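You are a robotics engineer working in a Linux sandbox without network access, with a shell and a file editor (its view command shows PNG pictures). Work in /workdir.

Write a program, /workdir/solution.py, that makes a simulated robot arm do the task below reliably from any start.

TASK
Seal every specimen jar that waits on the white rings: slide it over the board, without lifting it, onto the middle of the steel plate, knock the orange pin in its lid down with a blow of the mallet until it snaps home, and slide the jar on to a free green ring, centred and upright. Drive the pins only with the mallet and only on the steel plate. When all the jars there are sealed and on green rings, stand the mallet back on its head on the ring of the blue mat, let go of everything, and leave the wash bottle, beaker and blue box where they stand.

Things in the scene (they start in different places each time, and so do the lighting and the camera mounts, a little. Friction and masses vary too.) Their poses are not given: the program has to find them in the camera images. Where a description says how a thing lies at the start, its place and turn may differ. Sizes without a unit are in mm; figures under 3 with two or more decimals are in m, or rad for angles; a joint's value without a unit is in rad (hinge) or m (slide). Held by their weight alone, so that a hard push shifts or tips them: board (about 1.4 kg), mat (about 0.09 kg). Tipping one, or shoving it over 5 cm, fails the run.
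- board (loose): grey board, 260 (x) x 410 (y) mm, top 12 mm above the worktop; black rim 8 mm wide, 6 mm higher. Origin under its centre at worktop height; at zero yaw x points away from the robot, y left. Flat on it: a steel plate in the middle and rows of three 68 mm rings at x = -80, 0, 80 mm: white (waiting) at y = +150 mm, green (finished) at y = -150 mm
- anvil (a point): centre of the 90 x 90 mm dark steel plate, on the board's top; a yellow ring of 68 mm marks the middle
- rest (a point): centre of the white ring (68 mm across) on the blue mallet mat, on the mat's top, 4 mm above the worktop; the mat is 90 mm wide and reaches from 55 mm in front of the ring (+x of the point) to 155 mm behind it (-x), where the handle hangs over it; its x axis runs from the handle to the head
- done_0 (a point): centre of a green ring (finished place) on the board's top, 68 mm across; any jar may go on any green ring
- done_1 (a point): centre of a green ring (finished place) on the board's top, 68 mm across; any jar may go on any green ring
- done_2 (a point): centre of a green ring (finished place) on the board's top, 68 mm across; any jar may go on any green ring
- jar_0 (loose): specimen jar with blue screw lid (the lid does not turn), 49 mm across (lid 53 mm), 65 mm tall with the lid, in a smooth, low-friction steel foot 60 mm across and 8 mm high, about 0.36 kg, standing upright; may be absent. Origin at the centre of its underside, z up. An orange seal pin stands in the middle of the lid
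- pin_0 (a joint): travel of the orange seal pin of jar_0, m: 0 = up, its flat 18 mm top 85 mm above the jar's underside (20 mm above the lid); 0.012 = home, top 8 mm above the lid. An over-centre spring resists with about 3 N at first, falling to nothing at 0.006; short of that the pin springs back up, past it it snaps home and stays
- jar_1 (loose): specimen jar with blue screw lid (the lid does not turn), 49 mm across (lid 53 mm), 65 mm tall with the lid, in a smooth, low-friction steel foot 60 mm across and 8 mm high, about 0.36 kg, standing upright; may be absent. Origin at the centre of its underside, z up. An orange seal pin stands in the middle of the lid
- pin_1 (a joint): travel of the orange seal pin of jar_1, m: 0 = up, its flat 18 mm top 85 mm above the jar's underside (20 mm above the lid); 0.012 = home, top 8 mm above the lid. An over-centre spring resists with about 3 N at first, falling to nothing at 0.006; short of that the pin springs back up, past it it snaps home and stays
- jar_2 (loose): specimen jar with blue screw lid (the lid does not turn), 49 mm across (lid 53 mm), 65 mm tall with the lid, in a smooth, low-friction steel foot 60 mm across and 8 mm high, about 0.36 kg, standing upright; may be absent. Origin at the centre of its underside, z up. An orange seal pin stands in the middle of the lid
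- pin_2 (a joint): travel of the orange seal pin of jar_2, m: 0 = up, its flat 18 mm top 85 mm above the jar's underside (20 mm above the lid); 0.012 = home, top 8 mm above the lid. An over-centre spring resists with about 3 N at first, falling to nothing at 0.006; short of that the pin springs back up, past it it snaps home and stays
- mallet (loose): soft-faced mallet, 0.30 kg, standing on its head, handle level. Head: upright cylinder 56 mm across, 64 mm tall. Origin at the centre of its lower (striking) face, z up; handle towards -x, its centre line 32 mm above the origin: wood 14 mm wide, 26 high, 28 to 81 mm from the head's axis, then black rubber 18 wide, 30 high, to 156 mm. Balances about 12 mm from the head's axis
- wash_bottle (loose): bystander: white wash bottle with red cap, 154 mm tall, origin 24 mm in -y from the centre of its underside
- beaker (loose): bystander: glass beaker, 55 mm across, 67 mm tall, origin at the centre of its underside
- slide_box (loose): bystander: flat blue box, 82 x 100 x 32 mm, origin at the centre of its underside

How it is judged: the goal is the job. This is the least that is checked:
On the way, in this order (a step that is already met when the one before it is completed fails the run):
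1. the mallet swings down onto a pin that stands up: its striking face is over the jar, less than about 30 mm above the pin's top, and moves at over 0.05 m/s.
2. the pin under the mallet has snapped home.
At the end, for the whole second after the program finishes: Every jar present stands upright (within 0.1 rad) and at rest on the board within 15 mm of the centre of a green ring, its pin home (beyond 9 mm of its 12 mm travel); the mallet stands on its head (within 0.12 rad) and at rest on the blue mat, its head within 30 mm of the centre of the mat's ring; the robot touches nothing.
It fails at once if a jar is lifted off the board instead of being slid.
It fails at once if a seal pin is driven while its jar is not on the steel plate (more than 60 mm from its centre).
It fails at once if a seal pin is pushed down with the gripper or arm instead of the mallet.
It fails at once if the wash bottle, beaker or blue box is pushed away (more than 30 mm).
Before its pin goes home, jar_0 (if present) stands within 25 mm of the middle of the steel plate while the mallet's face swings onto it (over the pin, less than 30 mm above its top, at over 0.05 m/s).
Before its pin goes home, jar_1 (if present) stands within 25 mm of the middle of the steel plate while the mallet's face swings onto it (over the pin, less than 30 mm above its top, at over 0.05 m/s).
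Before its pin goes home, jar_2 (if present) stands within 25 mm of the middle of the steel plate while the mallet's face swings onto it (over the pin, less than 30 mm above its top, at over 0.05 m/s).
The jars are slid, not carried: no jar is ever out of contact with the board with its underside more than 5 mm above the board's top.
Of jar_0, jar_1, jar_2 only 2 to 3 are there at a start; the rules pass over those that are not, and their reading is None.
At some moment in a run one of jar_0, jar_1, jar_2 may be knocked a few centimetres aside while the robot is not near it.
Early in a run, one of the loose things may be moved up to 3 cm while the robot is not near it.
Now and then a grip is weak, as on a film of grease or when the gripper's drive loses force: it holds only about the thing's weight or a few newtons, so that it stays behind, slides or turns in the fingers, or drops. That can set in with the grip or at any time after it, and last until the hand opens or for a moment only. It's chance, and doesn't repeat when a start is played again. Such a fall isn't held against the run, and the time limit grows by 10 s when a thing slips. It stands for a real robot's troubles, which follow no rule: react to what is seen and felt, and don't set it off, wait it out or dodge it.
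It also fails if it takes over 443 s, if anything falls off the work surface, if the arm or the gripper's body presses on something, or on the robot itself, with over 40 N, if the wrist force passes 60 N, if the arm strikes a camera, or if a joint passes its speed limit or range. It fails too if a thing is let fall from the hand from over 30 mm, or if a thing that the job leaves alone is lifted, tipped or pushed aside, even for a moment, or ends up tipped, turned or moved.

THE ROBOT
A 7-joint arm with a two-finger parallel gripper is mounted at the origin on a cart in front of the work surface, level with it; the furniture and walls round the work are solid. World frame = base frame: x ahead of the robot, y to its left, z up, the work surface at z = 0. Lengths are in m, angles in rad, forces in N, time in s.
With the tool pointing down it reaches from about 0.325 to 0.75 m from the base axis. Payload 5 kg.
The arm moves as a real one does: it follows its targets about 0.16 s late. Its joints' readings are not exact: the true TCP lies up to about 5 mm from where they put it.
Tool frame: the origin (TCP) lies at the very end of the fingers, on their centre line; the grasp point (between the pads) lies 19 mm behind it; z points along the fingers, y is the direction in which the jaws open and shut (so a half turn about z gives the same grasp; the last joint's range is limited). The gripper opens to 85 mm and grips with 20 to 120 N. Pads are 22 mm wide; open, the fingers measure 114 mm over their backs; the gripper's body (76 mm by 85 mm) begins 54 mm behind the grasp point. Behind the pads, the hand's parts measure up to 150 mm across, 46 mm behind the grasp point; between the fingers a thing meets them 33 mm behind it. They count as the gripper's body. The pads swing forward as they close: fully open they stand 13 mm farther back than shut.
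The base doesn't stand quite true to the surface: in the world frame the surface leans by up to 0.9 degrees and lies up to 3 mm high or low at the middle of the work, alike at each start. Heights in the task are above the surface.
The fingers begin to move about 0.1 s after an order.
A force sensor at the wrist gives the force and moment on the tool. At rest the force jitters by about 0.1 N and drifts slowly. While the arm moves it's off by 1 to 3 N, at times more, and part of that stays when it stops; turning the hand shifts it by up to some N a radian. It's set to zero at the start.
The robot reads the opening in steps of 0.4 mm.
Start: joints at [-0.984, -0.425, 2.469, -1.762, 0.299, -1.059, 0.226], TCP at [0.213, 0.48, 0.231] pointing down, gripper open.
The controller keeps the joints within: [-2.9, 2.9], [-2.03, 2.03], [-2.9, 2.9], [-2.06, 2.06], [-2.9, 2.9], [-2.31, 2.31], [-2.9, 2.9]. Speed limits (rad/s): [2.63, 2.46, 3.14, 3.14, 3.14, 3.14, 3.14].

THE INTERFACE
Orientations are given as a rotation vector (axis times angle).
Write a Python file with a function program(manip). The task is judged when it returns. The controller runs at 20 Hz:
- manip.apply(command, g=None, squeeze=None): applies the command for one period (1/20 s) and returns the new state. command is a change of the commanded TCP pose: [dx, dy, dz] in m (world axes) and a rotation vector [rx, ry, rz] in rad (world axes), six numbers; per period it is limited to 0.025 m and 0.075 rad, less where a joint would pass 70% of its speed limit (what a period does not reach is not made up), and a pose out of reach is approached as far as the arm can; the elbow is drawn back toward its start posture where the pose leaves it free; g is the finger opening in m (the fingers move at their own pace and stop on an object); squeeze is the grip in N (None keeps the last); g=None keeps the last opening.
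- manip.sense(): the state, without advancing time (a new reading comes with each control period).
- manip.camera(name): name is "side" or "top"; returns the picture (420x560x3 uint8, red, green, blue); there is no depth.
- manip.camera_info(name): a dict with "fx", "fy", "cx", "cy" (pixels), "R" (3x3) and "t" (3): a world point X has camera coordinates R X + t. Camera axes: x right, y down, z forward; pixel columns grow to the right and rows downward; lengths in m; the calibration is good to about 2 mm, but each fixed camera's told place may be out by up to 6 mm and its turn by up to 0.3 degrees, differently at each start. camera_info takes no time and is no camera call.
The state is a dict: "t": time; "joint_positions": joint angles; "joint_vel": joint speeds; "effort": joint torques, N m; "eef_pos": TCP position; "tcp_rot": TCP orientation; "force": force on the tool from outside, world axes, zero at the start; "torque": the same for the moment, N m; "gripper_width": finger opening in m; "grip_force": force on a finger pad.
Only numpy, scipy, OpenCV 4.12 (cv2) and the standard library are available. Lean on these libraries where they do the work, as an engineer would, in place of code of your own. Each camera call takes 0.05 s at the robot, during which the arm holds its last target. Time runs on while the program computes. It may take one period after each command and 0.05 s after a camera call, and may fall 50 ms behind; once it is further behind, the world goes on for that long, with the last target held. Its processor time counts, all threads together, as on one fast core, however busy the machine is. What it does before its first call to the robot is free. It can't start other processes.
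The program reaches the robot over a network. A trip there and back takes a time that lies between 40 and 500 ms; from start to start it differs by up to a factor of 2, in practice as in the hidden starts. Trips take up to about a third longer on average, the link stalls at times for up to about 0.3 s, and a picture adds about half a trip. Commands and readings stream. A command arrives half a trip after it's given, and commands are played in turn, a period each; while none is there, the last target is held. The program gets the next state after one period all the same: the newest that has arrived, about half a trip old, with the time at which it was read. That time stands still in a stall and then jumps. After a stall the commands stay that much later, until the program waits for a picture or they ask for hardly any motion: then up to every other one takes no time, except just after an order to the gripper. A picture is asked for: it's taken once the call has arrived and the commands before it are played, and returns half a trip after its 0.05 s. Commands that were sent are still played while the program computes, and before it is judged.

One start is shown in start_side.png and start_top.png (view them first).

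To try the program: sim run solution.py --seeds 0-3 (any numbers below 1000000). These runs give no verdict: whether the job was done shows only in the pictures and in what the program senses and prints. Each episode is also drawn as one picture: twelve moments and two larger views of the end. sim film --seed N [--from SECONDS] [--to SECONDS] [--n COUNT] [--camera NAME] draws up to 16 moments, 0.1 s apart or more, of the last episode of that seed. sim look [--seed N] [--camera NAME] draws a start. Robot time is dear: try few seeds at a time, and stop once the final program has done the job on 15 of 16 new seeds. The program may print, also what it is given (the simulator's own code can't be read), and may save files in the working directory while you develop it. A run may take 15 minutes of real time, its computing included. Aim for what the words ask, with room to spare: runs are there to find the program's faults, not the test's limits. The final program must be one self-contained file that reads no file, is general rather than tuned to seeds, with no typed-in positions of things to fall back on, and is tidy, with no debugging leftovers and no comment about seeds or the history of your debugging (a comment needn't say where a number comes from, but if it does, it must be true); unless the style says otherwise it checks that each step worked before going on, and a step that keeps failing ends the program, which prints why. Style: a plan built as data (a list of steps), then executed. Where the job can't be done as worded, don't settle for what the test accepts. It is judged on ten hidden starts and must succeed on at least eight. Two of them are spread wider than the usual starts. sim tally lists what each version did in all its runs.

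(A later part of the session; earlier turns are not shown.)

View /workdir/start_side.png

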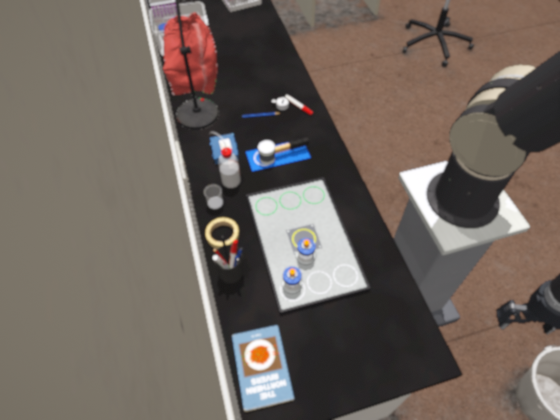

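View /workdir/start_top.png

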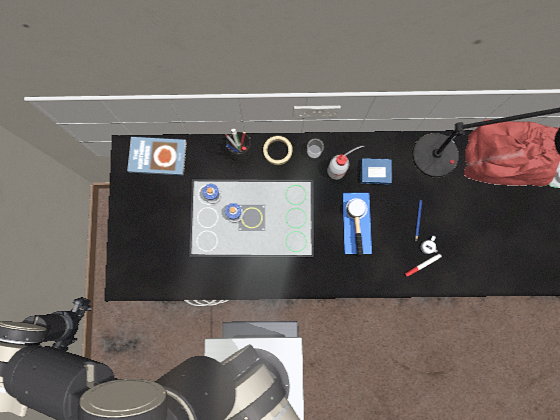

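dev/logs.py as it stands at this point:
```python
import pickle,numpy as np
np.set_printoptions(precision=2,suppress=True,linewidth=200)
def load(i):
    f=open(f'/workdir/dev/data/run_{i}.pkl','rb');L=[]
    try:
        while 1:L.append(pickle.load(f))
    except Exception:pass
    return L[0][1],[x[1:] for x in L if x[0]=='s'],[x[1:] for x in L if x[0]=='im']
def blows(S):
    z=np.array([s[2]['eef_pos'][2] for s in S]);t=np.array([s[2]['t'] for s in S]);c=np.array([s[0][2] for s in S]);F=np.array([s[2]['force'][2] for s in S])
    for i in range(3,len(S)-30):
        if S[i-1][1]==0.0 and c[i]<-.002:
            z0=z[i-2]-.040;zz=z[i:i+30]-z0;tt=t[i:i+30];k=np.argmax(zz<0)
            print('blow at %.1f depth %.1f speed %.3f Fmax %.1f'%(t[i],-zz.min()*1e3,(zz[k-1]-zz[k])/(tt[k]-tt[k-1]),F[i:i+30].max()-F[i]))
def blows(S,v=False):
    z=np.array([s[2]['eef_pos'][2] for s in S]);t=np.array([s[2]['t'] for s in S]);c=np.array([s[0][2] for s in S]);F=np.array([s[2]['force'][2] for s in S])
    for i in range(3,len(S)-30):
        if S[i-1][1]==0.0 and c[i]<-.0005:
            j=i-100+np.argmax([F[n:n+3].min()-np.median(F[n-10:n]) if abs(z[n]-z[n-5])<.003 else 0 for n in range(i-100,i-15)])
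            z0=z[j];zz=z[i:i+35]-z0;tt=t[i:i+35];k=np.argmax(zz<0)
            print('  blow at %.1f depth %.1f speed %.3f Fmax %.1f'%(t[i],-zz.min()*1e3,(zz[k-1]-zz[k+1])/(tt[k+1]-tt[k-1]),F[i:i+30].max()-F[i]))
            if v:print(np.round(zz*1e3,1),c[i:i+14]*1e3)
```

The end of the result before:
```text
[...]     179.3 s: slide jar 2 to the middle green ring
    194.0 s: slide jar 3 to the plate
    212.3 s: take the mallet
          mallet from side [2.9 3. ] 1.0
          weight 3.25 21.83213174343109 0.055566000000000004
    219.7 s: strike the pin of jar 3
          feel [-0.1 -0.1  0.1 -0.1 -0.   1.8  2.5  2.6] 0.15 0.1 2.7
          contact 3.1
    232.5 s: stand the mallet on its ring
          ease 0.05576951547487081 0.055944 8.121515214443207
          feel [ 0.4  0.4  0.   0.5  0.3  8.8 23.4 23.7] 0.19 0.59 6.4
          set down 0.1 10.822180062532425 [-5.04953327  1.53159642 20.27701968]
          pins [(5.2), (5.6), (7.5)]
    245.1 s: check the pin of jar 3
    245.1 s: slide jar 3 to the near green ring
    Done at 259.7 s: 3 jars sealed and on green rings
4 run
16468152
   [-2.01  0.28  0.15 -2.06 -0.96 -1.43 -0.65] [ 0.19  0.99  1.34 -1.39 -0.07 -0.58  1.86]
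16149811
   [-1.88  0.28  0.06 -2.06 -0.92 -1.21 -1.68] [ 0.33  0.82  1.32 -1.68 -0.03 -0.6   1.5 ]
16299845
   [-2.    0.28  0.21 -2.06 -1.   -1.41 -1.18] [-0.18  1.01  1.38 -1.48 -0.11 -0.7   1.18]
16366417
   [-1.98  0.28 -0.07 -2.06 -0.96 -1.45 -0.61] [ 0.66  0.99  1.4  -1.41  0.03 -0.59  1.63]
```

```bash
cd /workdir/dev; grep -A16 "id 16468152" last_6-9.txt; grep -A14 "id 16299845" last_6-9.txt; grep -A32 "139.4 s" last_6-9.txt | grep -e scene -e carry; sed -i 's/if S\[i-1\]\[1\]==0.0 and c\[i\]<-.0005:/if abs(c[i]+2*.0462\/39)<1e-7:/' logs.py; python3 - <<'E'
from logs import *
for i in(16468152,16149811,16299845,16366417):
    _,S,I=load(i);blows(S)
_,S,I=load(16468152)
for c,g,s in S:
    if 146<s['t']<167 and abs(s['grip_force']-21.8)>.7:print(round(s['t'],2),g,'z %.1f w %.1f gf %.1f'%(s['eef_pos'][2]*1e3,s['gripper_width']*1e3,s['grip_force']),s['force'])
for i in(16468152,16299845):
  _,S,I=load(i);print()
  for c,g,s in S[::3]:
    if 18<s['t']<28:print(round(s['t'],2),s['eef_pos']*1e3,'w %.1f gf %.1f'%(s['gripper_width']*1e3,s['grip_force']),s['force'])
E
```

```text
    id 16468152
          scene [[-51.0, 136.8], [73.8, 155.4], [20.3, 72.9]] ([-0.8, 5.7], (-0.13)) [1.4 4.2]
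     12.5 s: gauge the cameras on jar 3
          confirm [(1.9), (2.2), (0.2)]
          scene [[-51.1, 136.8], [75.6, 157.9], [32.7, 115.7]] ([-0.8, 5.7], (-0.13)) [1.4 4.2]
        failed: the jar is not where the hand left it
     30.5 s: gauge the cameras on jar 1
          confirm [(1.3), (0.5)]
          scene [[-49.1, 134.5], [75.7, 158.0], [32.7, 115.7]] ([-0.8, 5.7], (-0.13)) [1.4 4.2]
     48.8 s: slide jar 3 to the plate
          route 0.085 [([33.0, 116.0], 0.42), ([33.0, 116.0], 0.42), ([56.0, 56.0], 0.42), ([56.0, 56.0], -0.73), ([0.0, 0.0], -0.73)]
          confirm [(0.0), (1.4), (1.9)]
          scene [[-49.2, 134.6], [75.7, 158.0], [0.0, 1.7]] ([-0.8, 5.7], (-0.13)) [-0.6  6.4]
     69.6 s: take the mallet
          mallet from side [-1.9 -1.7] 1.0
          weight 3.2 21.79603099822998 0.055566000000000004
     77.7 s: strike the pin of jar 3
    id 16299845
          scene [[-55.3, 31.6], [72.8, 63.3]] ([-12.0, -8.5], (-0.06)) [-0.1 -2.2]
     11.9 s: gauge the cameras on jar 1
          confirm [(0.8)]
          scene [[-71.1, 87.4], [72.9, 63.4]] ([-12.0, -8.4], (-0.06)) [-0.1 -2.2]
        failed: the jar is not where the hand left it
     28.9 s: gauge the cameras on jar 2
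          confirm [(0.5)]
          scene [[-71.1, 87.5], [73.3, 55.8]] ([-12.0, -8.5], (-0.06)) [-0.1 -2.2]
     46.2 s: slide jar 2 to the plate
          route 0.085 [([73.0, 56.0], 1.9), ([73.0, 56.0], 1.9), ([0.0, 0.0], 1.9)]
          confirm [(0.7)]
          scene [[-71.1, 87.4], [0.9, -0.1]] ([-12.0, -8.6], (-0.06)) [1.7 5.4]
     62.9 s: take the mallet
          mallet from side [ 0.  -1.2] 1.0
          carry 1
          carry 1
          scene [[0.8, 1.1], [75.7, 158.0], [79.6, -147.5]] ([1.0, -0.5], (-0.0)) [-0.   4.9]
          scene [[0.4, -149.3], [75.8, 158.0], [79.6, -147.5]] ([1.0, -0.5], (-0.0)) [-0.   4.9]
          scene [[0.4, -149.3], [0.4, -0.1], [79.7, -147.6]] ([1.0, -0.5], (-0.0)) [-0.   4.7]
          carry 2
  blow at 89.0 depth 9.8 speed 0.087 Fmax 2.7
  blow at 157.4 depth 9.8 speed 0.130 Fmax 2.3
  blow at 227.7 depth 9.8 speed 0.125 Fmax 1.9
  blow at 58.7 depth 9.1 speed 0.118 Fmax 2.8
  blow at 119.6 depth 9.1 speed 0.124 Fmax 2.5
  blow at 181.4 depth 9.2 speed 0.112 Fmax 2.2
  blow at 80.3 depth 8.6 speed 0.095 Fmax 1.6
  blow at 143.8 depth 8.9 speed 0.084 Fmax 1.6
  blow at 98.8 depth 9.4 speed 0.126 Fmax 3.1
  blow at 163.3 depth 9.4 speed 0.123 Fmax 1.8
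  blow at 229.6 depth 9.5 speed 0.123 Fmax 3.4
146.06 None z 27.0 w 60.9 gf 0.0 [ 1.   -1.93 -0.33]
146.1 None z 27.1 w 55.6 gf 18.8 [-2.99 -1.98 20.66]
146.16 None z 27.2 w 55.6 gf 19.8 [-1.53 -1.65  6.97]
146.18 None z 27.3 w 55.6 gf 20.4 [-0.82 -1.36  3.69]
146.18 None z 27.3 w 55.6 gf 20.4 [-0.82 -1.36  3.69]
146.18 None z 27.3 w 55.6 gf 20.4 [-0.82 -1.36  3.69]
146.18 None z 27.3 w 55.6 gf 20.4 [-0.82 -1.36  3.69]
146.4 None z 27.2 w 55.6 gf 20.9 [-1.48 -1.08  7.34]
146.47 None z 27.2 w 55.6 gf 21.0 [-1.41 -1.09  7.35]
146.52 None z 27.2 w 55.6 gf 21.0 [-1.26 -1.09  6.62]
146.57 None z 27.2 w 55.6 gf 20.9 [-1.26 -1.2   6.22]
146.61 None z 27.2 w 55.6 gf 20.9 [-1.23 -1.2   6.35]
146.67 None z 27.2 w 55.6 gf 20.9 [-1.37 -1.11  7.21]
146.71 None z 27.2 w 55.6 gf 21.0 [-1.51 -1.04  7.95]
146.76 None z 27.2 w 55.6 gf 21.0 [-1.55 -1.05  8.31]
146.79 None z 27.2 w 55.6 gf 20.9 [-1.06 -1.26  6.69]
147.92 None z 36.6 w 55.2 gf 24.6 [ 1.18 -1.63 -6.2 ]
147.97 None z 36.9 w 55.2 gf 24.7 [ 1.15 -1.54 -3.51]
147.99 None z 37.2 w 55.2 gf 24.7 [ 1.14 -1.94 -3.28]
148.06 None z 39.2 w 55.2 gf 24.7 [ 0.69 -1.96 -3.87]
148.08 None z 40.5 w 55.2 gf 24.7 [ 0.38 -1.87 -3.93]
148.15 None z 46.1 w 55.2 gf 24.7 [ 1.04 -1.46 -3.71]
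148.21 None z 52.8 w 55.2 gf 24.7 [ 0.86 -1.97 -3.63]
148.27 None z 60.4 w 55.2 gf 24.7 [ 0.47 -2.46 -3.04]
148.32 None z 66.9 w 55.2 gf 24.7 [ 0.58 -1.35 -3.63]
148.36 None z 71.7 w 55.2 gf 24.7 [ 0.74 -1.84 -3.01]
148.41 None z 76.5 w 55.2 gf 24.7 [ 1.02 -1.75 -2.93]
148.47 None z 79.9 w 55.2 gf 24.7 [ 0.95 -2.19 -1.63]
148.51 None z 80.8 w 55.2 gf 24.7 [ 0.63 -2.1  -2.41]
148.55 None z 80.9 w 55.2 gf 24.7 [ 0.64 -2.49 -2.62]
148.6 None z 80.1 w 55.2 gf 24.7 [ 0.87 -2.03 -3.71]
148.64 None z 79.0 w 55.2 gf 24.7 [ 1.05 -0.75 -3.45]
148.71 None z 77.2 w 55.2 gf 24.7 [ 1.27 -1.83 -2.51]
148.77 None z 76.3 w 55.2 gf 24.7 [ 0.29 -1.97 -3.49]
148.81 None z 76.1 w 55.2 gf 24.7 [ 0.6  -1.3  -3.07]
148.86 None z 76.4 w 55.2 gf 24.7 [ 0.24 -2.17 -2.91]
148.91 None z 77.1 w 55.2 gf 24.7 [ 1.1  -2.72 -3.39]
148.96 None z 77.9 w 55.2 gf 24.7 [ 0.59 -1.87 -4.04]
149.02 None z 78.7 w 55.2 gf 24.7 [ 1.57 -2.25 -2.52]
149.03 None z 78.9 w 55.2 gf 24.7 [ 0.79 -2.4  -2.36]
149.11 None z 79.3 w 55.2 gf 24.7 [ 0.79 -1.63 -2.03]
149.17 None z 79.3 w 55.2 gf 24.7 [-0.38 -2.51 -2.09]
149.21 None z 79.2 w 55.2 gf 24.7 [ 0.8  -1.48 -3.48]
149.27 None z 79.1 w 55.2 gf 24.7 [ 0.42 -2.68 -3.77]
149.32 None z 79.1 w 55.2 gf 24.7 [ 0.44 -2.23 -3.1 ]
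149.37 None z 79.1 w 55.2 gf 24.7 [ 1.45 -2.22 -4.93]
149.42 None z 79.1 w 55.2 gf 24.7 [-0.1  -0.49 -3.11]
149.46 None z 79.1 w 55.2 gf 24.7 [ 1.2  -0.13 -3.42]
149.52 None z 79.2 w 55.2 gf 24.7 [ 1.36 -1.48 -1.74]
149.56 None z 79.2 w 55.2 gf 24.7 [ 1.47 -0.78 -1.54]
149.59 None z 79.2 w 55.2 gf 24.7 [ 1.09 -1.32 -2.6 ]
149.67 None z 78.9 w 55.2 gf 24.7 [ 0.13 -0.8  -3.05]
149.72 None z 78.4 w 55.2 gf 24.7 [ 1.95 -0.12 -3.56]
149.77 None z 77.4 w 55.2 gf 24.7 [ 2.04 -1.04 -2.58]
149.82 None z 76.0 w 55.2 gf 24.7 [ 3.1  -0.47 -1.87]
149.85 None z 75.5 w 55.2 gf 24.7 [ 1.34 -0.88 -2.22]
149.89 None z 75.6 w 55.2 gf 24.7 [ 1.65 -1.09 -3.52]
149.96 None z 77.6 w 55.2 gf 24.7 [-1.04 -1.78 -3.7 ]
150.01 None z 79.7 w 55.2 gf 24.7 [ 1.94 -1.37 -2.72]
150.06 None z 81.5 w 55.2 gf 24.7 [ 0.33  0.9  -2.91]
150.1 None z 82.3 w 55.2 gf 24.7 [ 2.01 -0.57 -3.23]
150.17 None z 82.5 w 55.2 gf 24.7 [ 1.52 -0.63 -2.76]
150.19 None z 82.3 w 55.2 gf 24.7 [ 0.58 -0.58 -2.52]
150.27 None z 81.4 w 55.2 gf 24.7 [ 1.07 -0.44 -2.06]
150.32 None z 80.7 w 55.2 gf 24.7 [ 0.98 -0.49 -3.  ]
150.36 None z 80.3 w 55.2 gf 24.7 [ 1.18 -1.81 -2.19]
150.41 None z 80.0 w 55.2 gf 24.7 [ 1.37 -1.01 -3.88]
150.47 None z 79.9 w 55.2 gf 24.7 [ 0.7   0.1  -3.96]
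150.52 None z 79.9 w 55.2 gf 24.7 [ 0.19 -1.31 -2.77]
150.55 None z 79.9 w 55.2 gf 24.7 [ 1.02  0.29 -2.04]
150.62 None z 80.0 w 55.2 gf 24.7 [-0.04 -0.41 -3.52]
150.66 None z 80.0 w 55.2 gf 24.7 [-0.25 -1.02 -2.61]
150.72 None z 80.0 w 55.2 gf 24.7 [ 0.13 -0.5  -4.03]
150.77 None z 80.0 w 55.2 gf 24.7 [ 0.24  0.44 -3.12]
151.34 None z 79.1 w 55.2 gf 24.7 [ 0.97 -0.61 -3.25]
151.38 None z 79.0 w 55.2 gf 24.7 [ 0.98 -0.69 -3.2 ]
151.43 None z 79.0 w 55.2 gf 24.7 [ 0.96 -0.77 -3.23]
151.46 None z 79.0 w 55.2 gf 24.7 [ 1.09 -0.73 -3.18]
151.53 None z 79.1 w 55.2 gf 24.7 [ 1.21 -0.59 -3.33]
151.57 None z 79.1 w 55.2 gf 24.7 [ 1.02 -0.29 -3.26]
151.62 None z 79.1 w 55.2 gf 24.7 [ 0.85 -0.38 -3.38]
151.67 None z 79.1 w 55.2 gf 24.7 [ 0.97 -0.53 -3.59]
151.74 None z 79.6 w 55.2 gf 24.7 [ 2.27 -0.03 -3.55]
151.79 None z 80.8 w 55.2 gf 24.7 [ 1.59 -1.04 -3.55]
151.83 None z 82.8 w 55.2 gf 24.7 [ 0.03 -1.06 -3.7 ]
151.89 None z 87.4 w 55.2 gf 24.7 [-0.21 -0.51 -3.42]
151.94 None z 93.0 w 55.2 gf 24.7 [ 0.32 -0.89 -4.01]
151.97 None z 97.4 w 55.2 gf 24.7 [ 0.36 -0.68 -2.73]
152.03 None z 105.8 w 55.2 gf 24.7 [ 0.74 -0.73 -4.48]
152.08 None z 113.3 w 55.2 gf 24.7 [ 0.27 -1.33 -4.88]
152.12 None z 119.7 w 55.2 gf 24.7 [ 1.09 -0.41 -4.18]
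152.18 None z 127.0 w 55.2 gf 24.7 [ 0.69 -1.64 -3.52]
152.22 None z 132.8 w 55.2 gf 24.7 [ 1.23 -1.76 -3.49]
152.29 None z 141.5 w 55.2 gf 24.7 [ 0.86 -0.07 -2.04]
152.34 None z 145.6 w 55.2 gf 24.7 [ 0.35 -0.71 -2.13]
152.39 None z 148.1 w 55.2 gf 24.7 [ 1.22 -0.29 -3.03]
152.44 None z 149.1 w 55.2 gf 24.7 [ 0.71 -0.11 -2.64]
152.49 None z 149.1 w 55.2 gf 24.7 [ 0.34 -0.69 -3.38]
152.54 None z 148.7 w 55.2 gf 24.7 [ 1.01 -1.11 -3.44]
152.59 None z 148.1 w 55.2 gf 24.7 [ 1.21 -0.74 -3.34]
152.64 None z 147.6 w 55.2 gf 24.7 [ 0.87 -0.99 -3.57]
152.69 None z 147.2 w 55.2 gf 24.7 [ 1.09 -1.1  -3.07]
152.72 None z 147.0 w 55.2 gf 24.7 [ 0.92 -0.78 -3.52]
152.79 None z 146.8 w 55.2 gf 24.7 [-0.61  0.43 -3.96]
152.84 None z 146.6 w 55.2 gf 24.7 [ 0.94  1.14 -3.76]
152.88 None z 146.4 w 55.2 gf 24.7 [ 0.52 -0.25 -3.06]
152.94 None z 145.8 w 55.2 gf 24.7 [ 0.54  0.17 -4.33]
152.99 None z 145.3 w 55.2 gf 24.7 [ 0.03 -1.44 -3.54]
153.04 None z 144.9 w 55.2 gf 24.7 [ 1.69 -0.88 -2.88]
153.08 None z 144.7 w 55.2 gf 24.7 [ 2.59 -0.54 -2.  ]
153.14 None z 144.3 w 55.2 gf 24.7 [ 1.41  0.52 -1.35]
153.19 None z 144.0 w 55.2 gf 24.7 [ 2.43 -0.85 -2.24]
153.24 None z 143.8 w 55.2 gf 24.7 [ 2.06 -0.92 -2.38]
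153.29 None z 143.5 w 55.2 gf 24.7 [ 1.6  -0.56 -3.04]
153.32 None z 143.5 w 55.2 gf 24.7 [ 0.83 -0.19 -3.39]
153.38 None z 143.6 w 55.2 gf 24.7 [ 1.05  0.31 -2.92]
153.41 None z 143.7 w 55.2 gf 24.7 [ 0.89  0.04 -3.03]
153.48 None z 143.5 w 55.2 gf 24.7 [ 1.18 -0.54 -2.98]
153.54 None z 143.2 w 55.2 gf 24.7 [ 0.66 -0.95 -3.15]
153.59 None z 142.6 w 55.2 gf 24.7 [ 0.89 -0.89 -2.27]
153.64 None z 141.5 w 55.2 gf 24.7 [ 0.93 -0.59 -2.88]
153.68 None z 140.4 w 55.2 gf 24.7 [ 0.62 -0.37 -2.83]
153.73 None z 139.0 w 55.2 gf 24.7 [ 1.1  -0.54 -3.16]
153.78 None z 137.6 w 55.2 gf 24.7 [ 0.56 -0.28 -3.  ]
153.83 None z 136.1 w 55.2 gf 24.7 [ 0.37 -0.62 -2.81]
153.88 None z 134.8 w 55.2 gf 24.7 [ 1.2  -0.55 -2.86]
153.94 None z 132.9 w 55.2 gf 24.7 [ 0.9  -1.06 -2.3 ]
153.99 None z 131.7 w 55.2 gf 24.7 [ 0.44 -0.86 -2.91]
154.04 None z 130.7 w 55.2 gf 24.7 [ 1.2  -0.75 -3.24]
154.09 None z 130.1 w 55.2 gf 24.7 [ 0.77 -0.48 -2.94]
154.14 None z 129.8 w 55.2 gf 24.7 [ 0.83 -0.51 -2.71]
154.16 None z 129.7 w 55.2 gf 24.7 [ 0.82 -0.36 -2.88]
154.24 None z 129.6 w 55.2 gf 24.7 [ 1.08 -0.23 -2.72]
154.28 None z 129.7 w 55.2 gf 24.7 [ 1.09 -0.32 -2.77]
154.34 None z 129.8 w 55.2 gf 24.7 [ 1.04 -0.6  -2.77]
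154.39 None z 130.0 w 55.2 gf 24.7 [ 1.07 -0.58 -2.81]
154.43 None z 130.1 w 55.2 gf 24.7 [ 0.67 -0.57 -2.83]
154.49 None z 130.2 w 55.2 gf 24.7 [ 1.02 -0.57 -2.81]
154.54 None z 130.2 w 55.2 gf 24.7 [ 0.93 -0.53 -2.93]
154.59 None z 130.2 w 55.2 gf 24.7 [ 0.92 -0.54 -2.81]
154.63 None z 130.2 w 55.2 gf 24.7 [ 0.92 -0.44 -2.88]
154.68 None z 130.1 w 55.2 gf 24.7 [ 0.73 -0.43 -2.75]
154.73 None z 130.1 w 55.2 gf 24.7 [ 0.84 -0.4  -2.91]
154.78 None z 130.0 w 55.2 gf 24.7 [ 0.94 -0.37 -2.74]
154.83 None z 130.0 w 55.2 gf 24.7 [ 0.78 -0.32 -2.83]
154.88 None z 130.0 w 55.2 gf 24.7 [ 0.94 -0.35 -2.8 ]
154.93 None z 130.0 w 55.2 gf 24.7 [ 0.88 -0.43 -2.77]
154.97 None z 130.1 w 55.2 gf 24.7 [ 0.88 -0.49 -2.87]
155.03 None z 130.1 w 55.2 gf 24.7 [ 0.8  -0.37 -2.88]
155.08 None z 130.0 w 55.2 gf 24.7 [ 0.65 -0.26 -2.81]
155.14 None z 129.9 w 55.2 gf 24.7 [ 0.85 -0.43 -2.85]
155.18 None z 129.8 w 55.2 gf 24.7 [ 0.7  -0.57 -2.9 ]
155.23 None z 129.6 w 55.2 gf 24.7 [ 0.47 -0.47 -2.85]
155.29 None z 129.3 w 55.2 gf 24.7 [ 0.74 -0.27 -3.09]
155.33 None z 128.9 w 55.2 gf 24.7 [ 1.   -0.4  -3.08]
155.38 None z 128.5 w 55.2 gf 24.7 [ 0.9  -0.42 -3.15]
155.43 None z 128.0 w 55.2 gf 24.7 [ 1.21 -0.49 -3.36]
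155.49 None z 127.6 w 55.2 gf 24.7 [ 0.7  -0.8  -2.94]
155.53 None z 127.5 w 55.2 gf 24.7 [ 0.9  -0.85 -2.68]
155.59 None z 127.3 w 55.2 gf 24.7 [ 0.91 -0.81 -2.97]
155.64 None z 127.3 w 55.2 gf 24.7 [ 0.78 -0.64 -2.9 ]
155.69 None z 127.3 w 55.2 gf 24.7 [ 1.07 -0.92 -2.81]
155.73 None z 127.2 w 55.2 gf 24.7 [ 0.9  -1.1  -2.96]
155.79 None z 127.0 w 55.2 gf 24.7 [ 0.92 -1.05 -2.61]
155.83 None z 126.8 w 55.2 gf 24.7 [ 0.73 -1.15 -2.56]
155.88 None z 126.5 w 55.2 gf 24.7 [ 0.38 -0.86 -2.94]
155.91 None z 126.2 w 55.2 gf 24.7 [ 0.61 -0.97 -2.72]
155.98 None z 125.6 w 55.2 gf 24.9 [ 1.41 -0.69  0.21]
156.03 None z 125.2 w 55.2 gf 24.9 [ 1.3  -0.82 -0.15]
156.07 None z 125.0 w 55.2 gf 24.9 [ 1.48 -1.03 -0.31]
156.12 0.054 z 124.8 w 55.2 gf 24.9 [ 1.56 -1.08 -0.5 ]
156.18 None z 124.7 w 55.2 gf 24.9 [ 1.59 -0.93 -0.66]
156.23 None z 124.6 w 55.2 gf 24.9 [ 1.47 -0.94 -0.62]
156.29 None z 124.5 w 55.2 gf 24.9 [ 1.02 -0.6  -0.8 ]
156.33 None z 124.4 w 55.2 gf 24.9 [ 0.83 -0.3  -0.58]
156.38 None z 124.2 w 55.2 gf 24.9 [ 0.67 -0.29 -0.9 ]
156.43 None z 123.9 w 55.2 gf 24.9 [ 0.71 -0.51 -0.75]
156.49 None z 123.5 w 55.2 gf 24.9 [ 1.26 -1.24 -0.77]
156.53 None z 123.3 w 55.2 gf 24.9 [ 1.34 -1.19 -1.09]
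156.57 None z 123.2 w 55.2 gf 24.9 [ 1.28 -1.07 -1.57]
156.62 None z 123.2 w 55.2 gf 24.9 [ 1.6  -0.7  -2.23]
156.69 None z 124.3 w 55.2 gf 24.9 [ 0.48 -0.68 -1.8 ]
156.74 None z 126.3 w 55.2 gf 24.8 [-0.02 -0.21 -3.77]
156.79 None z 129.5 w 55.2 gf 24.8 [ 0.42 -0.33 -3.71]
156.83 None z 133.0 w 55.2 gf 24.8 [ 0.49 -0.33 -4.42]
156.89 None z 138.6 w 55.2 gf 24.8 [ 0.78 -0.11 -4.16]
156.93 None z 143.0 w 55.2 gf 24.8 [ 1.04 -1.23 -3.87]
156.98 None z 148.3 w 55.2 gf 24.8 [ 0.78 -0.27 -3.51]
157.02 None z 151.7 w 55.2 gf 24.8 [ 0.12 -0.26 -3.  ]
157.09 None z 158.3 w 55.2 gf 24.8 [ 0.54 -1.15 -2.48]
157.13 None z 161.2 w 55.2 gf 24.8 [ 0.34 -1.71 -2.78]
157.18 None z 163.7 w 55.2 gf 24.8 [ 0.36 -0.96 -2.36]
157.23 None z 165.2 w 55.2 gf 24.8 [ 0.21 -0.66 -2.82]
157.29 None z 165.9 w 55.2 gf 24.8 [ 0.74 -0.7  -2.78]
157.33 None z 166.0 w 55.2 gf 24.8 [ 1.23 -0.58 -2.97]
157.38 None z 165.7 w 55.2 gf 24.8 [ 0.41 -0.78 -2.99]
157.43 None z 165.3 w 55.2 gf 24.8 [ 0.53 -0.71 -3.29]
157.48 None z 164.9 w 55.2 gf 24.8 [ 0.76 -0.93 -3.45]
157.53 None z 164.8 w 55.2 gf 24.8 [ 0.86 -0.75 -3.31]
157.57 None z 164.8 w 55.2 gf 24.8 [ 0.91 -0.86 -3.26]
157.63 None z 164.7 w 55.2 gf 24.8 [ 0.9  -0.58 -3.15]
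157.68 None z 164.8 w 55.2 gf 24.8 [ 0.98 -0.62 -3.04]
157.74 None z 164.8 w 55.2 gf 24.8 [ 1.13 -0.24 -2.71]
157.78 None z 164.4 w 55.2 gf 24.8 [ 0.29 -1.01 -2.46]
157.84 None z 162.5 w 55.2 gf 24.8 [ 0.15 -1.53 -2.37]
157.89 None z 159.0 w 55.2 gf 24.8 [ 1.12 -0.77 -2.21]
157.93 None z 155.6 w 55.2 gf 24.8 [ 0.57 -0.9  -1.46]
157.99 None z 146.6 w 55.2 gf 24.8 [-1.02 -1.22 -2.31]
158.04 None z 138.7 w 55.2 gf 24.8 [ 0.02 -0.93 -2.84]
158.07 None z 133.3 w 55.2 gf 24.8 [ 1.24  0.1  -2.84]
158.14 None z 123.6 w 55.2 gf 25.1 [ 1.85 -0.61 -0.65]
158.18 None z 119.3 w 55.2 gf 24.8 [ 0.01 -0.25 -2.49]
158.24 None z 116.1 w 55.2 gf 24.8 [ 0.47 -0.55 -3.56]
158.28 None z 115.8 w 55.2 gf 24.8 [ 0.86 -0.44 -3.62]
158.34 None z 116.9 w 55.2 gf 24.8 [ 0.66 -0.16 -4.13]
158.39 None z 118.6 w 55.2 gf 24.8 [ 1.06 -0.53 -3.52]
158.43 None z 119.8 w 55.2 gf 24.7 [ 0.97 -0.49 -2.88]
158.49 None z 121.8 w 55.2 gf 24.7 [ 1.44 -0.64 -2.98]
158.53 None z 122.8 w 55.2 gf 24.7 [ 1.73 -1.34 -3.02]
158.57 None z 124.1 w 55.2 gf 24.7 [ 1.94 -0.85 -3.37]
158.64 None z 127.4 w 55.2 gf 24.7 [ 0.61 -0.87 -3.09]
158.69 None z 131.1 w 55.2 gf 24.7 [ 0.63 -1.39 -3.68]
158.73 None z 134.6 w 55.2 gf 24.7 [ 0.59 -0.69 -3.04]
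158.78 None z 139.2 w 55.2 gf 24.7 [ 0.94 -0.   -2.1 ]
158.84 None z 144.1 w 55.2 gf 24.7 [ 0.61 -0.18 -2.35]
158.88 None z 146.4 w 55.2 gf 24.7 [ 0.78 -0.6  -2.05]
158.93 None z 148.9 w 55.2 gf 24.7 [ 1.24 -0.49 -3.03]
158.99 None z 149.7 w 55.2 gf 24.7 [ 1.03 -0.57 -2.84]
< truncated lines 278-315 >
...2 gf 24.7 [ 1.62 -1.33 -2.74]
160.94 None z 119.2 w 55.2 gf 24.7 [ 1.71 -0.08 -3.  ]
160.97 None z 114.3 w 55.2 gf 24.7 [ 0.55  0.14 -2.91]
161.03 None z 106.8 w 55.2 gf 24.7 [ 0.49 -0.52 -2.05]
161.08 None z 98.6 w 55.2 gf 24.7 [ 0.37 -0.67 -3.57]
161.14 None z 91.2 w 55.2 gf 24.7 [ 1.25 -1.38 -3.35]
161.19 None z 85.9 w 55.2 gf 24.7 [-0.14 -0.85 -3.41]
161.24 None z 81.9 w 55.2 gf 24.7 [ 0.71 -0.63 -2.94]
161.28 None z 80.1 w 55.2 gf 24.7 [ 1.5  -0.19 -3.36]
161.33 None z 78.5 w 55.2 gf 24.7 [ 0.58  0.19 -3.31]
161.39 None z 78.4 w 55.2 gf 24.7 [ 0.49 -0.15 -3.6 ]
161.43 None z 79.0 w 55.2 gf 24.7 [ 0.67 -0.16 -3.11]
161.46 None z 79.5 w 55.2 gf 24.7 [ 1.2  -0.11 -3.47]
161.54 None z 81.1 w 55.2 gf 24.7 [ 1.12  0.39 -3.64]
161.57 None z 81.4 w 55.2 gf 24.7 [ 1.77 -0.09 -2.88]
161.63 None z 81.8 w 55.2 gf 24.7 [ 0.73 -0.56 -2.68]
161.69 None z 81.5 w 55.2 gf 24.7 [ 0.23 -0.49 -2.94]
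161.74 None z 80.9 w 55.2 gf 24.7 [ 0.41 -0.36 -2.73]
161.78 None z 80.3 w 55.2 gf 24.7 [-0.22 -1.28 -2.27]
161.82 None z 79.8 w 55.2 gf 24.7 [-0.28 -0.65 -1.97]
161.88 None z 79.1 w 55.2 gf 24.7 [ 1.21 -1.76 -2.71]
161.92 None z 78.8 w 55.2 gf 24.7 [ 1.28 -1.39 -2.19]
161.97 None z 78.7 w 55.2 gf 24.7 [-0.34 -0.87 -2.57]
162.03 None z 78.7 w 55.2 gf 24.7 [ 0.17 -0.07 -2.31]
162.09 None z 78.9 w 55.2 gf 24.7 [-0.59 -0.77 -1.88]
162.14 None z 79.1 w 55.2 gf 24.7 [-0.73 -0.72 -3.05]
162.19 None z 79.2 w 55.2 gf 24.7 [ 1.61 -1.19 -2.61]
162.23 None z 79.2 w 55.2 gf 24.7 [ 1.49  0.01 -1.03]
162.28 None z 79.2 w 55.2 gf 24.7 [ 1.77 -0.66 -3.35]
162.33 None z 79.1 w 55.2 gf 24.7 [-0.53 -1.28 -2.72]
162.39 None z 78.9 w 55.2 gf 24.7 [-0.31 -1.94 -2.09]
162.44 None z 78.7 w 55.2 gf 24.7 [ 0.84 -1.15 -1.64]
162.47 None z 78.6 w 55.2 gf 24.7 [ 0.47 -0.35 -1.01]
162.53 None z 78.5 w 55.2 gf 24.7 [ 0.37  0.29 -2.17]
162.57 None z 78.5 w 55.2 gf 24.7 [ 0.96 -1.95 -1.33]
162.63 None z 78.4 w 55.2 gf 24.7 [ 1.39 -2.1  -4.65]
162.69 None z 78.5 w 55.2 gf 24.7 [ 1.22 -1.63 -4.78]
162.72 None z 78.5 w 55.2 gf 24.7 [ 1.17 -1.18 -3.5 ]
162.78 None z 78.6 w 55.2 gf 24.7 [ 2.22 -2.26 -2.69]
162.82 None z 78.7 w 55.2 gf 24.7 [ 0.98 -1.35 -3.49]
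162.88 None z 78.8 w 55.2 gf 24.7 [ 0.56 -1.27 -2.71]
162.93 None z 78.8 w 55.2 gf 24.7 [ 1.03 -0.78 -3.92]
162.97 None z 78.8 w 55.2 gf 24.7 [ 2.31 -0.16 -3.88]
163.04 None z 78.7 w 55.2 gf 24.7 [ 0.93  0.17 -2.9 ]
163.07 None z 78.6 w 55.2 gf 24.7 [ 1.95 -0.68 -3.96]
163.12 None z 78.5 w 55.2 gf 24.7 [ 2.14 -1.89 -3.  ]
163.17 None z 78.4 w 55.2 gf 24.7 [ 1.29 -0.43 -2.57]
163.24 None z 78.3 w 55.2 gf 24.7 [ 0.27 -0.74 -2.4 ]
163.28 None z 78.2 w 55.2 gf 24.7 [ 0.72 -2.18 -3.6 ]
163.34 None z 78.1 w 55.2 gf 24.7 [ 0.52 -2.1  -2.51]
163.39 None z 78.0 w 55.2 gf 24.7 [-0.08 -2.   -3.08]
163.44 None z 77.9 w 55.2 gf 24.7 [ 0.18 -1.51 -3.09]
163.49 None z 77.8 w 55.2 gf 24.7 [-0.48 -1.48 -3.34]
163.51 None z 77.7 w 55.2 gf 24.7 [-0.09 -0.87 -3.03]
163.59 None z 77.5 w 55.2 gf 24.7 [ 1.76 -1.12 -2.3 ]
163.64 None z 77.4 w 55.2 gf 24.7 [ 1.8  -1.28 -2.52]
163.69 None z 77.3 w 55.2 gf 24.7 [ 1.34 -1.52 -2.12]
163.72 None z 77.3 w 55.2 gf 24.7 [ 1.59 -1.61 -2.88]
163.78 None z 77.2 w 55.2 gf 24.7 [ 1.58 -1.31 -3.44]
163.84 None z 77.1 w 55.2 gf 24.7 [ 1.01 -2.49 -3.53]
163.89 None z 77.0 w 55.2 gf 24.7 [ 1.19 -2.89 -3.36]
163.93 None z 77.0 w 55.2 gf 24.7 [ 0.89 -2.35 -3.46]
163.99 None z 77.5 w 55.2 gf 24.7 [ 1.03 -1.72 -3.06]
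164.04 None z 77.7 w 55.2 gf 24.7 [ 0.7  -1.57 -2.62]
164.09 None z 77.5 w 55.2 gf 24.7 [ 0.77 -1.82 -2.42]
164.13 None z 76.8 w 55.2 gf 24.7 [ 0.87 -1.81 -2.29]
164.18 None z 74.9 w 55.2 gf 24.7 [ 0.93 -2.28 -2.4 ]
164.22 None z 72.3 w 55.2 gf 24.7 [ 0.69 -2.77 -3.12]
164.28 None z 67.4 w 55.2 gf 24.7 [ 0.4  -1.92 -2.39]
164.32 None z 63.1 w 55.2 gf 24.7 [ 1.01 -1.23 -3.22]
164.38 None z 56.7 w 55.2 gf 24.7 [ 0.97 -3.3  -3.69]
164.42 None z 53.1 w 55.2 gf 24.7 [ 1.5  -2.51 -3.84]
164.46 None z 49.2 w 55.2 gf 24.7 [ 0.61 -2.1  -3.99]
164.53 None z 44.7 w 55.2 gf 24.7 [ 1.2  -1.25 -4.42]
164.59 None z 42.8 w 55.2 gf 24.7 [ 0.7  -1.8  -4.19]
164.64 None z 43.0 w 55.2 gf 24.7 [ 1.21 -1.16 -3.67]
164.67 None z 43.4 w 55.2 gf 24.7 [ 1.04 -1.33 -3.28]
164.73 None z 44.8 w 55.2 gf 24.7 [ 0.84 -1.6  -2.94]
164.79 None z 45.8 w 55.2 gf 24.7 [ 1.1  -1.93 -2.7 ]
164.82 None z 46.2 w 55.2 gf 24.7 [ 0.86 -1.65 -3.01]
164.88 0.05547905808325112 z 46.7 w 55.2 gf 24.7 [ 0.76 -1.96 -3.14]
164.93 None z 46.8 w 55.2 gf 24.7 [ 0.98 -2.   -3.32]
164.99 None z 46.6 w 55.2 gf 24.7 [ 0.96 -1.89 -3.15]
165.04 None z 46.1 w 55.2 gf 24.7 [ 0.95 -1.71 -3.25]
165.08 None z 45.7 w 55.2 gf 24.7 [ 0.88 -1.81 -3.24]
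165.14 None z 45.2 w 55.2 gf 24.7 [ 1.32 -1.71 -2.95]
165.18 None z 44.9 w 55.2 gf 24.7 [ 1.49 -1.56 -2.86]
165.23 None z 44.7 w 55.2 gf 24.7 [ 1.24 -1.64 -3.11]
165.28 None z 44.7 w 55.6 gf 17.9 [ 1.32 -1.64 -3.06]
165.32 None z 44.7 w 55.6 gf 16.7 [ 1.36 -1.65 -3.1 ]
165.39 None z 44.9 w 55.6 gf 16.6 [ 1.41 -1.96 -2.93]
165.43 None z 45.0 w 55.6 gf 16.6 [ 1.56 -1.89 -3.02]
165.49 None z 45.1 w 55.6 gf 16.6 [ 1.43 -1.86 -2.87]
165.54 None z 45.2 w 55.6 gf 16.6 [ 1.3  -1.89 -2.92]
165.59 None z 45.2 w 55.6 gf 16.6 [ 1.34 -1.93 -2.92]
165.64 None z 45.1 w 55.6 gf 16.6 [ 1.38 -1.8  -3.02]
165.68 None z 45.1 w 55.6 gf 16.6 [ 1.11 -1.88 -3.04]
165.73 None z 45.0 w 55.6 gf 16.6 [ 1.17 -2.04 -3.03]
165.79 None z 45.0 w 55.6 gf 16.6 [ 1.32 -2.   -2.86]
165.84 None z 44.9 w 55.6 gf 16.6 [ 1.3  -1.92 -2.82]
165.87 None z 44.9 w 55.6 gf 16.6 [ 1.27 -1.9  -2.78]
165.87 None z 44.9 w 55.6 gf 16.6 [ 1.27 -1.9  -2.78]
165.99 None z 45.0 w 55.6 gf 16.6 [ 1.08 -1.97 -2.77]
166.04 0.055717916071519255 z 45.0 w 55.6 gf 16.6 [ 1.19 -2.06 -2.76]
166.06 None z 45.0 w 55.6 gf 16.6 [ 1.1  -1.94 -2.78]
166.14 None z 45.0 w 55.6 gf 16.6 [ 1.07 -2.   -2.82]
166.18 None z 45.0 w 55.6 gf 16.6 [ 1.2  -2.08 -2.97]
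166.24 None z 45.0 w 55.6 gf 16.6 [ 1.04 -2.06 -2.97]
166.28 None z 45.0 w 55.6 gf 16.6 [ 1.19 -2.11 -3.09]
166.34 None z 45.0 w 55.6 gf 16.6 [ 1.24 -1.88 -3.03]
166.38 None z 45.1 w 55.6 gf 16.6 [ 1.25 -1.97 -3.2 ]
166.43 None z 45.1 w 55.6 gf 16.6 [ 1.12 -1.84 -3.11]
166.48 None z 45.1 w 55.6 gf 8.1 [ 1.06 -1.88 -3.04]
166.53 None z 45.0 w 55.6 gf 7.9 [ 1.16 -1.91 -3.04]
166.58 None z 45.0 w 55.6 gf 7.9 [ 0.97 -1.99 -3.13]
166.64 None z 45.0 w 55.6 gf 7.9 [ 1.   -1.97 -3.15]
166.68 None z 45.0 w 55.6 gf 7.9 [ 0.96 -1.9  -3.02]
166.72 None z 45.0 w 55.6 gf 7.9 [ 1.06 -1.92 -3.02]
166.78 None z 45.0 w 55.6 gf 7.9 [ 0.99 -1.87 -3.06]
166.82 None z 45.0 w 55.6 gf 7.9 [ 1.03 -1.83 -3.02]
166.88 None z 45.0 w 55.6 gf 7.9 [ 0.93 -1.99 -3.16]
166.94 None z 45.0 w 55.6 gf 7.9 [ 1.   -1.85 -3.1 ]
166.98 None z 45.0 w 55.6 gf 7.9 [ 0.99 -1.94 -3.14]

18.16 [516.08 162.2  139.89] w 85.0 gf 0.0 [ 0.85 -1.83 -0.1 ]
18.31 [516.26 161.52 137.78] w 85.0 gf 0.0 [ 0.66 -1.86  0.51]
18.46 [516.66 161.54 129.02] w 85.0 gf 0.0 [ 1.12 -1.09  0.2 ]
18.57 [516.4  161.88 117.68] w 85.0 gf 0.0 [ 1.4  -1.2  -0.06]
18.74 [515.85 161.59  98.16] w 85.0 gf 0.0 [ 1.45 -1.85  0.41]
18.88 [515.46 162.11  82.07] w 85.0 gf 0.0 [ 0.06 -1.28  0.02]
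19.06 [515.28 162.51  66.24] w 85.0 gf 0.0 [ 0.45 -0.15  0.18]
19.21 [515.3  162.42  58.68] w 85.0 gf 0.0 [ 0.35 -1.28 -0.33]
19.35 [515.96 162.29  57.42] w 85.0 gf 0.0 [ 1.14 -1.54  0.18]
19.48 [516.53 162.18  57.79] w 85.0 gf 0.0 [ 1.03 -1.57  0.37]
19.62 [516.6  161.99  57.8 ] w 85.0 gf 0.0 [ 1.1  -1.54  0.4 ]
19.79 [516.51 161.95  57.64] w 80.5 gf 0.0 [ 1.23 -1.67  0.19]
19.94 [516.24 161.99  57.22] w 59.7 gf 0.0 [ 0.99 -1.42  0.24]
20.1 [516.08 162.19  57.  ] w 54.1 gf 0.0 [ 1.01 -1.33  0.29]
20.15 [516.07 162.21  56.99] w 54.1 gf 0.0 [ 1.   -1.12  0.41]
20.41 [516.06 162.21  56.99] w 54.1 gf 0.0 [ 0.99 -1.29  0.24]
20.56 [516.06 162.22  57.  ] w 54.1 gf 0.0 [ 0.93 -1.26  0.39]
20.69 [516.06 162.21  56.99] w 69.2 gf 0.0 [ 1.03 -1.29  0.34]
20.85 [516.06 162.21  56.99] w 85.0 gf 0.0 [ 1.01 -1.32  0.36]
20.99 [516.06 162.21  56.99] w 85.0 gf 0.0 [ 1.04 -1.23  0.4 ]
21.13 [516.06 162.21  56.99] w 85.0 gf 0.0 [ 1.   -1.21  0.32]
21.31 [516.07 162.21  57.  ] w 85.0 gf 0.0 [ 1.13 -1.29  0.38]
21.46 [516.05 162.18  56.94] w 85.0 gf 0.0 [ 1.19 -1.04  0.72]
21.61 [515.98 163.05  57.05] w 85.0 gf 0.0 [ 1.29 -1.61  0.33]
21.76 [516.07 162.62  57.03] w 85.0 gf 0.0 [ 0.61 -1.44  1.16]
21.91 [516.09 162.38  56.99] w 85.0 gf 0.0 [ 0.99 -0.26  0.96]
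22.06 [516.09 162.43  57.  ] w 85.0 gf 0.0 [ 0.67 -1.15 -0.02]
22.19 [516.09 162.4   57.01] w 85.0 gf 0.0 [ 0.27 -0.71  0.61]
22.34 [516.1  162.35  57.  ] w 85.0 gf 0.0 [-1.13 -1.18  0.28]
22.51 [516.1  162.31  56.98] w 85.0 gf 0.0 [ 0.4  -0.18  0.2 ]
22.65 [516.1  162.28  56.96] w 85.0 gf 0.0 [-0.36  0.96 -0.28]
22.81 [516.09 162.23  56.93] w 85.0 gf 0.0 [ 0.36  0.5  -0.07]
22.95 [516.09 162.22  56.9 ] w 85.0 gf 0.0 [-0.26  0.63 -0.9 ]
23.1 [516.08 162.21  56.86] w 85.0 gf 0.0 [-0.78  0.11  0.11]
23.25 [516.07 162.22  56.84] w 85.0 gf 0.0 [-0.45  0.12 -0.16]
23.4 [516.07 162.22  56.82] w 85.0 gf 0.0 [-1.12  0.36  0.25]
23.54 [516.06 162.22  56.81] w 85.0 gf 0.0 [-0.95 -0.19  0.51]
23.71 [516.04 162.17  56.82] w 85.0 gf 0.0 [-1.07 -0.05  0.16]
23.85 [516.05 162.15  56.91] w 85.0 gf 0.0 [-0.96  0.47  0.08]
23.99 [516.05 162.16  56.98] w 85.0 gf 0.0 [-0.84  0.21 -0.32]
24.14 [516.05 162.19  57.02] w 85.0 gf 0.0 [-0.71  0.07 -0.1 ]
24.3 [516.04 162.22  57.03] w 84.3 gf 0.0 [-0.67  0.09 -0.27]
24.46 [516.04 162.23  57.03] w 63.5 gf 0.0 [-0.79  0.07 -0.12]
24.57 [516.03 162.15  57.03] w 54.1 gf 0.0 [-0.8   0.01 -0.04]
24.73 [516.06 162.07  57.03] w 54.1 gf 0.0 [-0.72  0.15 -0.07]
24.9 [516.06 162.07  57.03] w 54.1 gf 0.0 [-0.75  0.11 -0.13]
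25.06 [516.05 162.07  57.03] w 54.1 gf 0.0 [-0.73  0.16 -0.12]
25.21 [516.06 162.07  57.03] w 66.2 gf 0.0 [-0.65  0.17  0.04]
25.34 [516.06 162.06  57.03] w 66.2 gf 0.0 [-0.73  0.1  -0.06]
25.51 [516.06 162.07  57.03] w 66.2 gf 0.0 [-0.72  0.13 -0.13]
25.66 [516.06 162.08  57.05] w 66.2 gf 0.0 [-0.77  0.12 -0.17]
25.78 [514.29 162.22  58.67] w 66.2 gf 0.0 [-0.83  0.56 -0.29]
25.95 [514.17 162.99  75.06] w 66.2 gf 0.0 [-0.73  0.6  -0.29]
26.01 [515.06 162.72  84.55] w 66.2 gf 0.0 [-1.27 -0.46  0.23]
26.26 [517.99 161.22 126.52] w 66.2 gf 0.0 [ 0.12 -1.    0.69]
26.41 [518.15 160.77 138.7 ] w 66.2 gf 0.0 [-0.75  0.69  0.28]
26.56 [515.5 161.2 139.1] w 66.2 gf 0.0 [-0.71  0.35 -0.02]
26.71 [510.97 158.03 137.62] w 66.2 gf 0.0 [-0.8   1.09  0.18]
26.86 [506.05 145.59 138.93] w 66.2 gf 0.0 [-1.11 -0.28  0.29]
26.98 [500.27 130.73 140.59] w 66.2 gf 0.0 [-1.09  0.73 -0.3 ]
27.16 [488.45 102.44 141.63] w 66.2 gf 0.0 [0.84 1.33 0.27]
27.3 [476.23  77.03 144.03] w 66.2 gf 0.0 [-0.05  0.07  1.36]
27.44 [461.81  49.86 146.02] w 66.2 gf 0.0 [-0.15  0.92 -0.43]
27.61 [444.73  12.73 147.3 ] w 66.2 gf 0.0 [ 0.71  0.19 -0.54]
27.73 [440.92 -14.47 148.4 ] w 66.2 gf 0.0 [-2.11 -0.   -0.74]
27.91 [435.17 -70.5  148.85] w 66.2 gf 0.0 [ 0.41 -1.83 -1.99]

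18.12 [520.08  73.32  58.11] w 85.0 gf 0.0 [-0.83  2.29 -0.07]
18.27 [520.06  73.17  58.07] w 85.0 gf 0.0 [-0.68  2.36 -0.1 ]
18.43 [519.9   73.19  57.79] w 69.2 gf 0.0 [-0.68  2.16  0.04]
18.56 [519.68  73.41  57.4 ] w 54.1 gf 1.1 [-0.36  0.43  1.15]
18.73 [519.6   73.43  57.25] w 54.1 gf 0.3 [-0.39  1.62  0.48]
18.87 [519.6   73.42  57.25] w 54.1 gf 0.3 [-0.47  1.75  0.45]
19.02 [519.59  73.43  57.25] w 55.6 gf 0.0 [-0.82  2.23  0.06]
19.18 [519.59  73.43  57.25] w 77.1 gf 0.0 [-0.72  2.28 -0.06]
19.32 [519.59  73.43  57.25] w 85.0 gf 0.0 [-0.69  2.24 -0.14]
19.48 [519.59  73.45  57.25] w 85.0 gf 0.0 [-0.76  2.34 -0.03]
19.62 [519.58  73.52  57.25] w 85.0 gf 0.0 [-0.83  2.44 -0.08]
19.77 [519.53  73.45  57.22] w 85.0 gf 0.0 [-0.85  2.09 -0.08]
19.93 [519.63  74.21  57.23] w 85.0 gf 0.0 [-0.65  2.47  0.27]
20.07 [519.59  74.17  57.29] w 85.0 gf 0.0 [-1.26  2.81  0.76]
20.23 [519.61  73.67  57.24] w 85.0 gf 0.0 [-0.64  2.28 -0.35]
20.38 [519.61  73.7   57.25] w 85.0 gf 0.0 [-1.08  0.69  0.65]
20.52 [519.62  73.69  57.27] w 85.0 gf 0.0 [-1.56  1.74 -0.87]
20.67 [519.63  73.65  57.27] w 85.0 gf 0.0 [-0.57  1.52 -0.01]
20.82 [519.63  73.6   57.26] w 85.0 gf 0.0 [ 0.2   0.54 -0.33]
20.98 [519.63  73.55  57.25] w 85.0 gf 0.0 [-0.96 -0.34  0.37]
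21.12 [519.63  73.5   57.22] w 85.0 gf 0.0 [-0.8   0.55 -1.2 ]
21.27 [519.63  73.47  57.19] w 85.0 gf 0.0 [ 0.36 -0.42  0.29]
21.4 [519.63  73.45  57.18] w 85.0 gf 0.0 [0.28 0.08 0.03]
21.57 [519.62  73.45  57.16] w 85.0 gf 0.0 [ 0.23 -0.59  0.06]
21.73 [519.63  73.45  57.16] w 85.0 gf 0.0 [ 0.21  0.09 -0.29]
21.87 [519.63  73.46  57.17] w 85.0 gf 0.0 [ 0.05 -0.11  0.28]
22.02 [519.62  73.47  57.18] w 85.0 gf 0.0 [ 1.52  0.09 -0.02]
22.18 [519.57  73.41  57.21] w 85.0 gf 0.0 [ 0.96 -0.5   0.05]
22.32 [519.54  73.44  57.24] w 85.0 gf 0.0 [ 1.21 -0.27  0.02]
22.48 [519.53  73.45  57.26] w 85.0 gf 0.0 [ 1.21 -0.14 -0.02]
22.62 [519.53  73.47  57.26] w 82.8 gf 0.0 [ 1.22 -0.05 -0.24]
22.77 [519.53  73.46  57.27] w 62.4 gf 0.0 [ 1.17 -0.25 -0.03]
22.93 [519.51  73.43  57.25] w 54.1 gf 0.1 [ 0.98 -0.3   0.25]
23.07 [519.51  73.44  57.26] w 54.1 gf 0.1 [ 1.02 -0.31  0.38]
23.22 [519.51  73.44  57.26] w 54.1 gf 0.1 [ 1.01 -0.17  0.43]
23.38 [519.51  73.42  57.26] w 64.6 gf 0.0 [ 1.18 -0.24  0.38]
23.53 [519.52  73.34  57.25] w 66.2 gf 0.0 [ 1.12 -0.35  0.05]
23.68 [519.52  73.32  57.25] w 66.2 gf 0.0 [ 1.2  -0.27  0.19]
23.83 [519.52  73.33  57.26] w 66.2 gf 0.0 [ 1.33 -0.43 -0.1 ]
23.98 [517.25  73.83  59.12] w 66.2 gf 0.0 [ 0.93 -0.43 -0.62]
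24.12 [517.45  74.54  73.87] w 66.2 gf 0.0 [ 1.09 -1.27 -0.12]
24.27 [519.54  73.39  99.42] w 66.2 gf 0.0 [ 1.55 -0.35  0.1 ]
24.43 [521.08  72.38 124.43] w 66.2 gf 0.0 [ 1.09  0.42 -0.04]
24.56 [521.64  71.89 138.27] w 66.2 gf 0.0 [ 1.02 -0.06  0.36]
24.73 [519.29  72.46 140.  ] w 66.2 gf 0.0 [ 1.43 -0.1  -0.53]
24.88 [514.77  69.58 137.9 ] w 66.2 gf 0.0 [ 1.7  -0.16  0.75]
25.01 [510.31  60.68 138.74] w 66.2 gf 0.0 [2.19 0.21 0.23]
25.18 [502.44  43.61 141.54] w 66.2 gf 0.0 [ 1.42 -0.35 -0.85]
25.32 [492.91  25.59 142.5 ] w 66.2 gf 0.0 [ 2.47  1.22 -0.6 ]
25.48 [480.33   3.51 143.42] w 66.2 gf 0.0 [ 1.05  1.68 -1.66]
25.62 [465.82 -20.75 144.76] w 66.2 gf 0.0 [ 1.16  1.73 -0.2 ]
25.77 [449.45 -48.03 145.91] w 66.2 gf 0.0 [ 0.39 -0.1  -0.23]
25.93 [434.33 -78.43 147.27] w 66.2 gf 0.0 [-1.42  0.19  0.46]
26.06 [ 426.91 -108.52  148.48] w 66.2 gf 0.0 [1.65 1.66 0.85]
26.06 [ 426.91 -108.52  148.48] w 66.2 gf 0.0 [1.65 1.66 0.85]
26.38 [ 399.48 -183.62  149.29] w 66.2 gf 0.0 [-1.3  -0.72 -0.26]
26.53 [ 393.47 -198.1   149.86] w 66.2 gf 0.0 [0.03 3.5  0.51]
26.68 [ 374.08 -232.4   151.  ] w 66.2 gf 0.0 [0.89 3.51 0.68]
26.82 [ 347.29 -270.39  151.91] w 66.2 gf 0.0 [0.21 3.26 0.48]
26.97 [ 320.45 -301.63  152.96] w 66.2 gf 0.0 [-2.06  1.73 -0.83]
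27.12 [ 289.89 -331.44  154.36] w 66.2 gf 0.0 [0.7  2.56 0.99]
27.27 [ 266.87 -361.17  157.23] w 66.2 gf 0.0 [-0.6   3.79 -0.07]
27.43 [ 247.03 -392.44  156.9 ] w 66.2 gf 0.0 [-1.21  4.54 -0.29]
27.57 [ 231.18 -417.63  156.51] w 66.2 gf 0.0 [-0.93  2.84 -0.09]
27.73 [ 215.01 -445.04  157.5 ] w 66.2 gf 0.0 [-1.54  3.61 -0.56]
27.88 [ 201.56 -467.72  158.68] w 66.2 gf 0.0 [-1.36  3.91  0.18]
```

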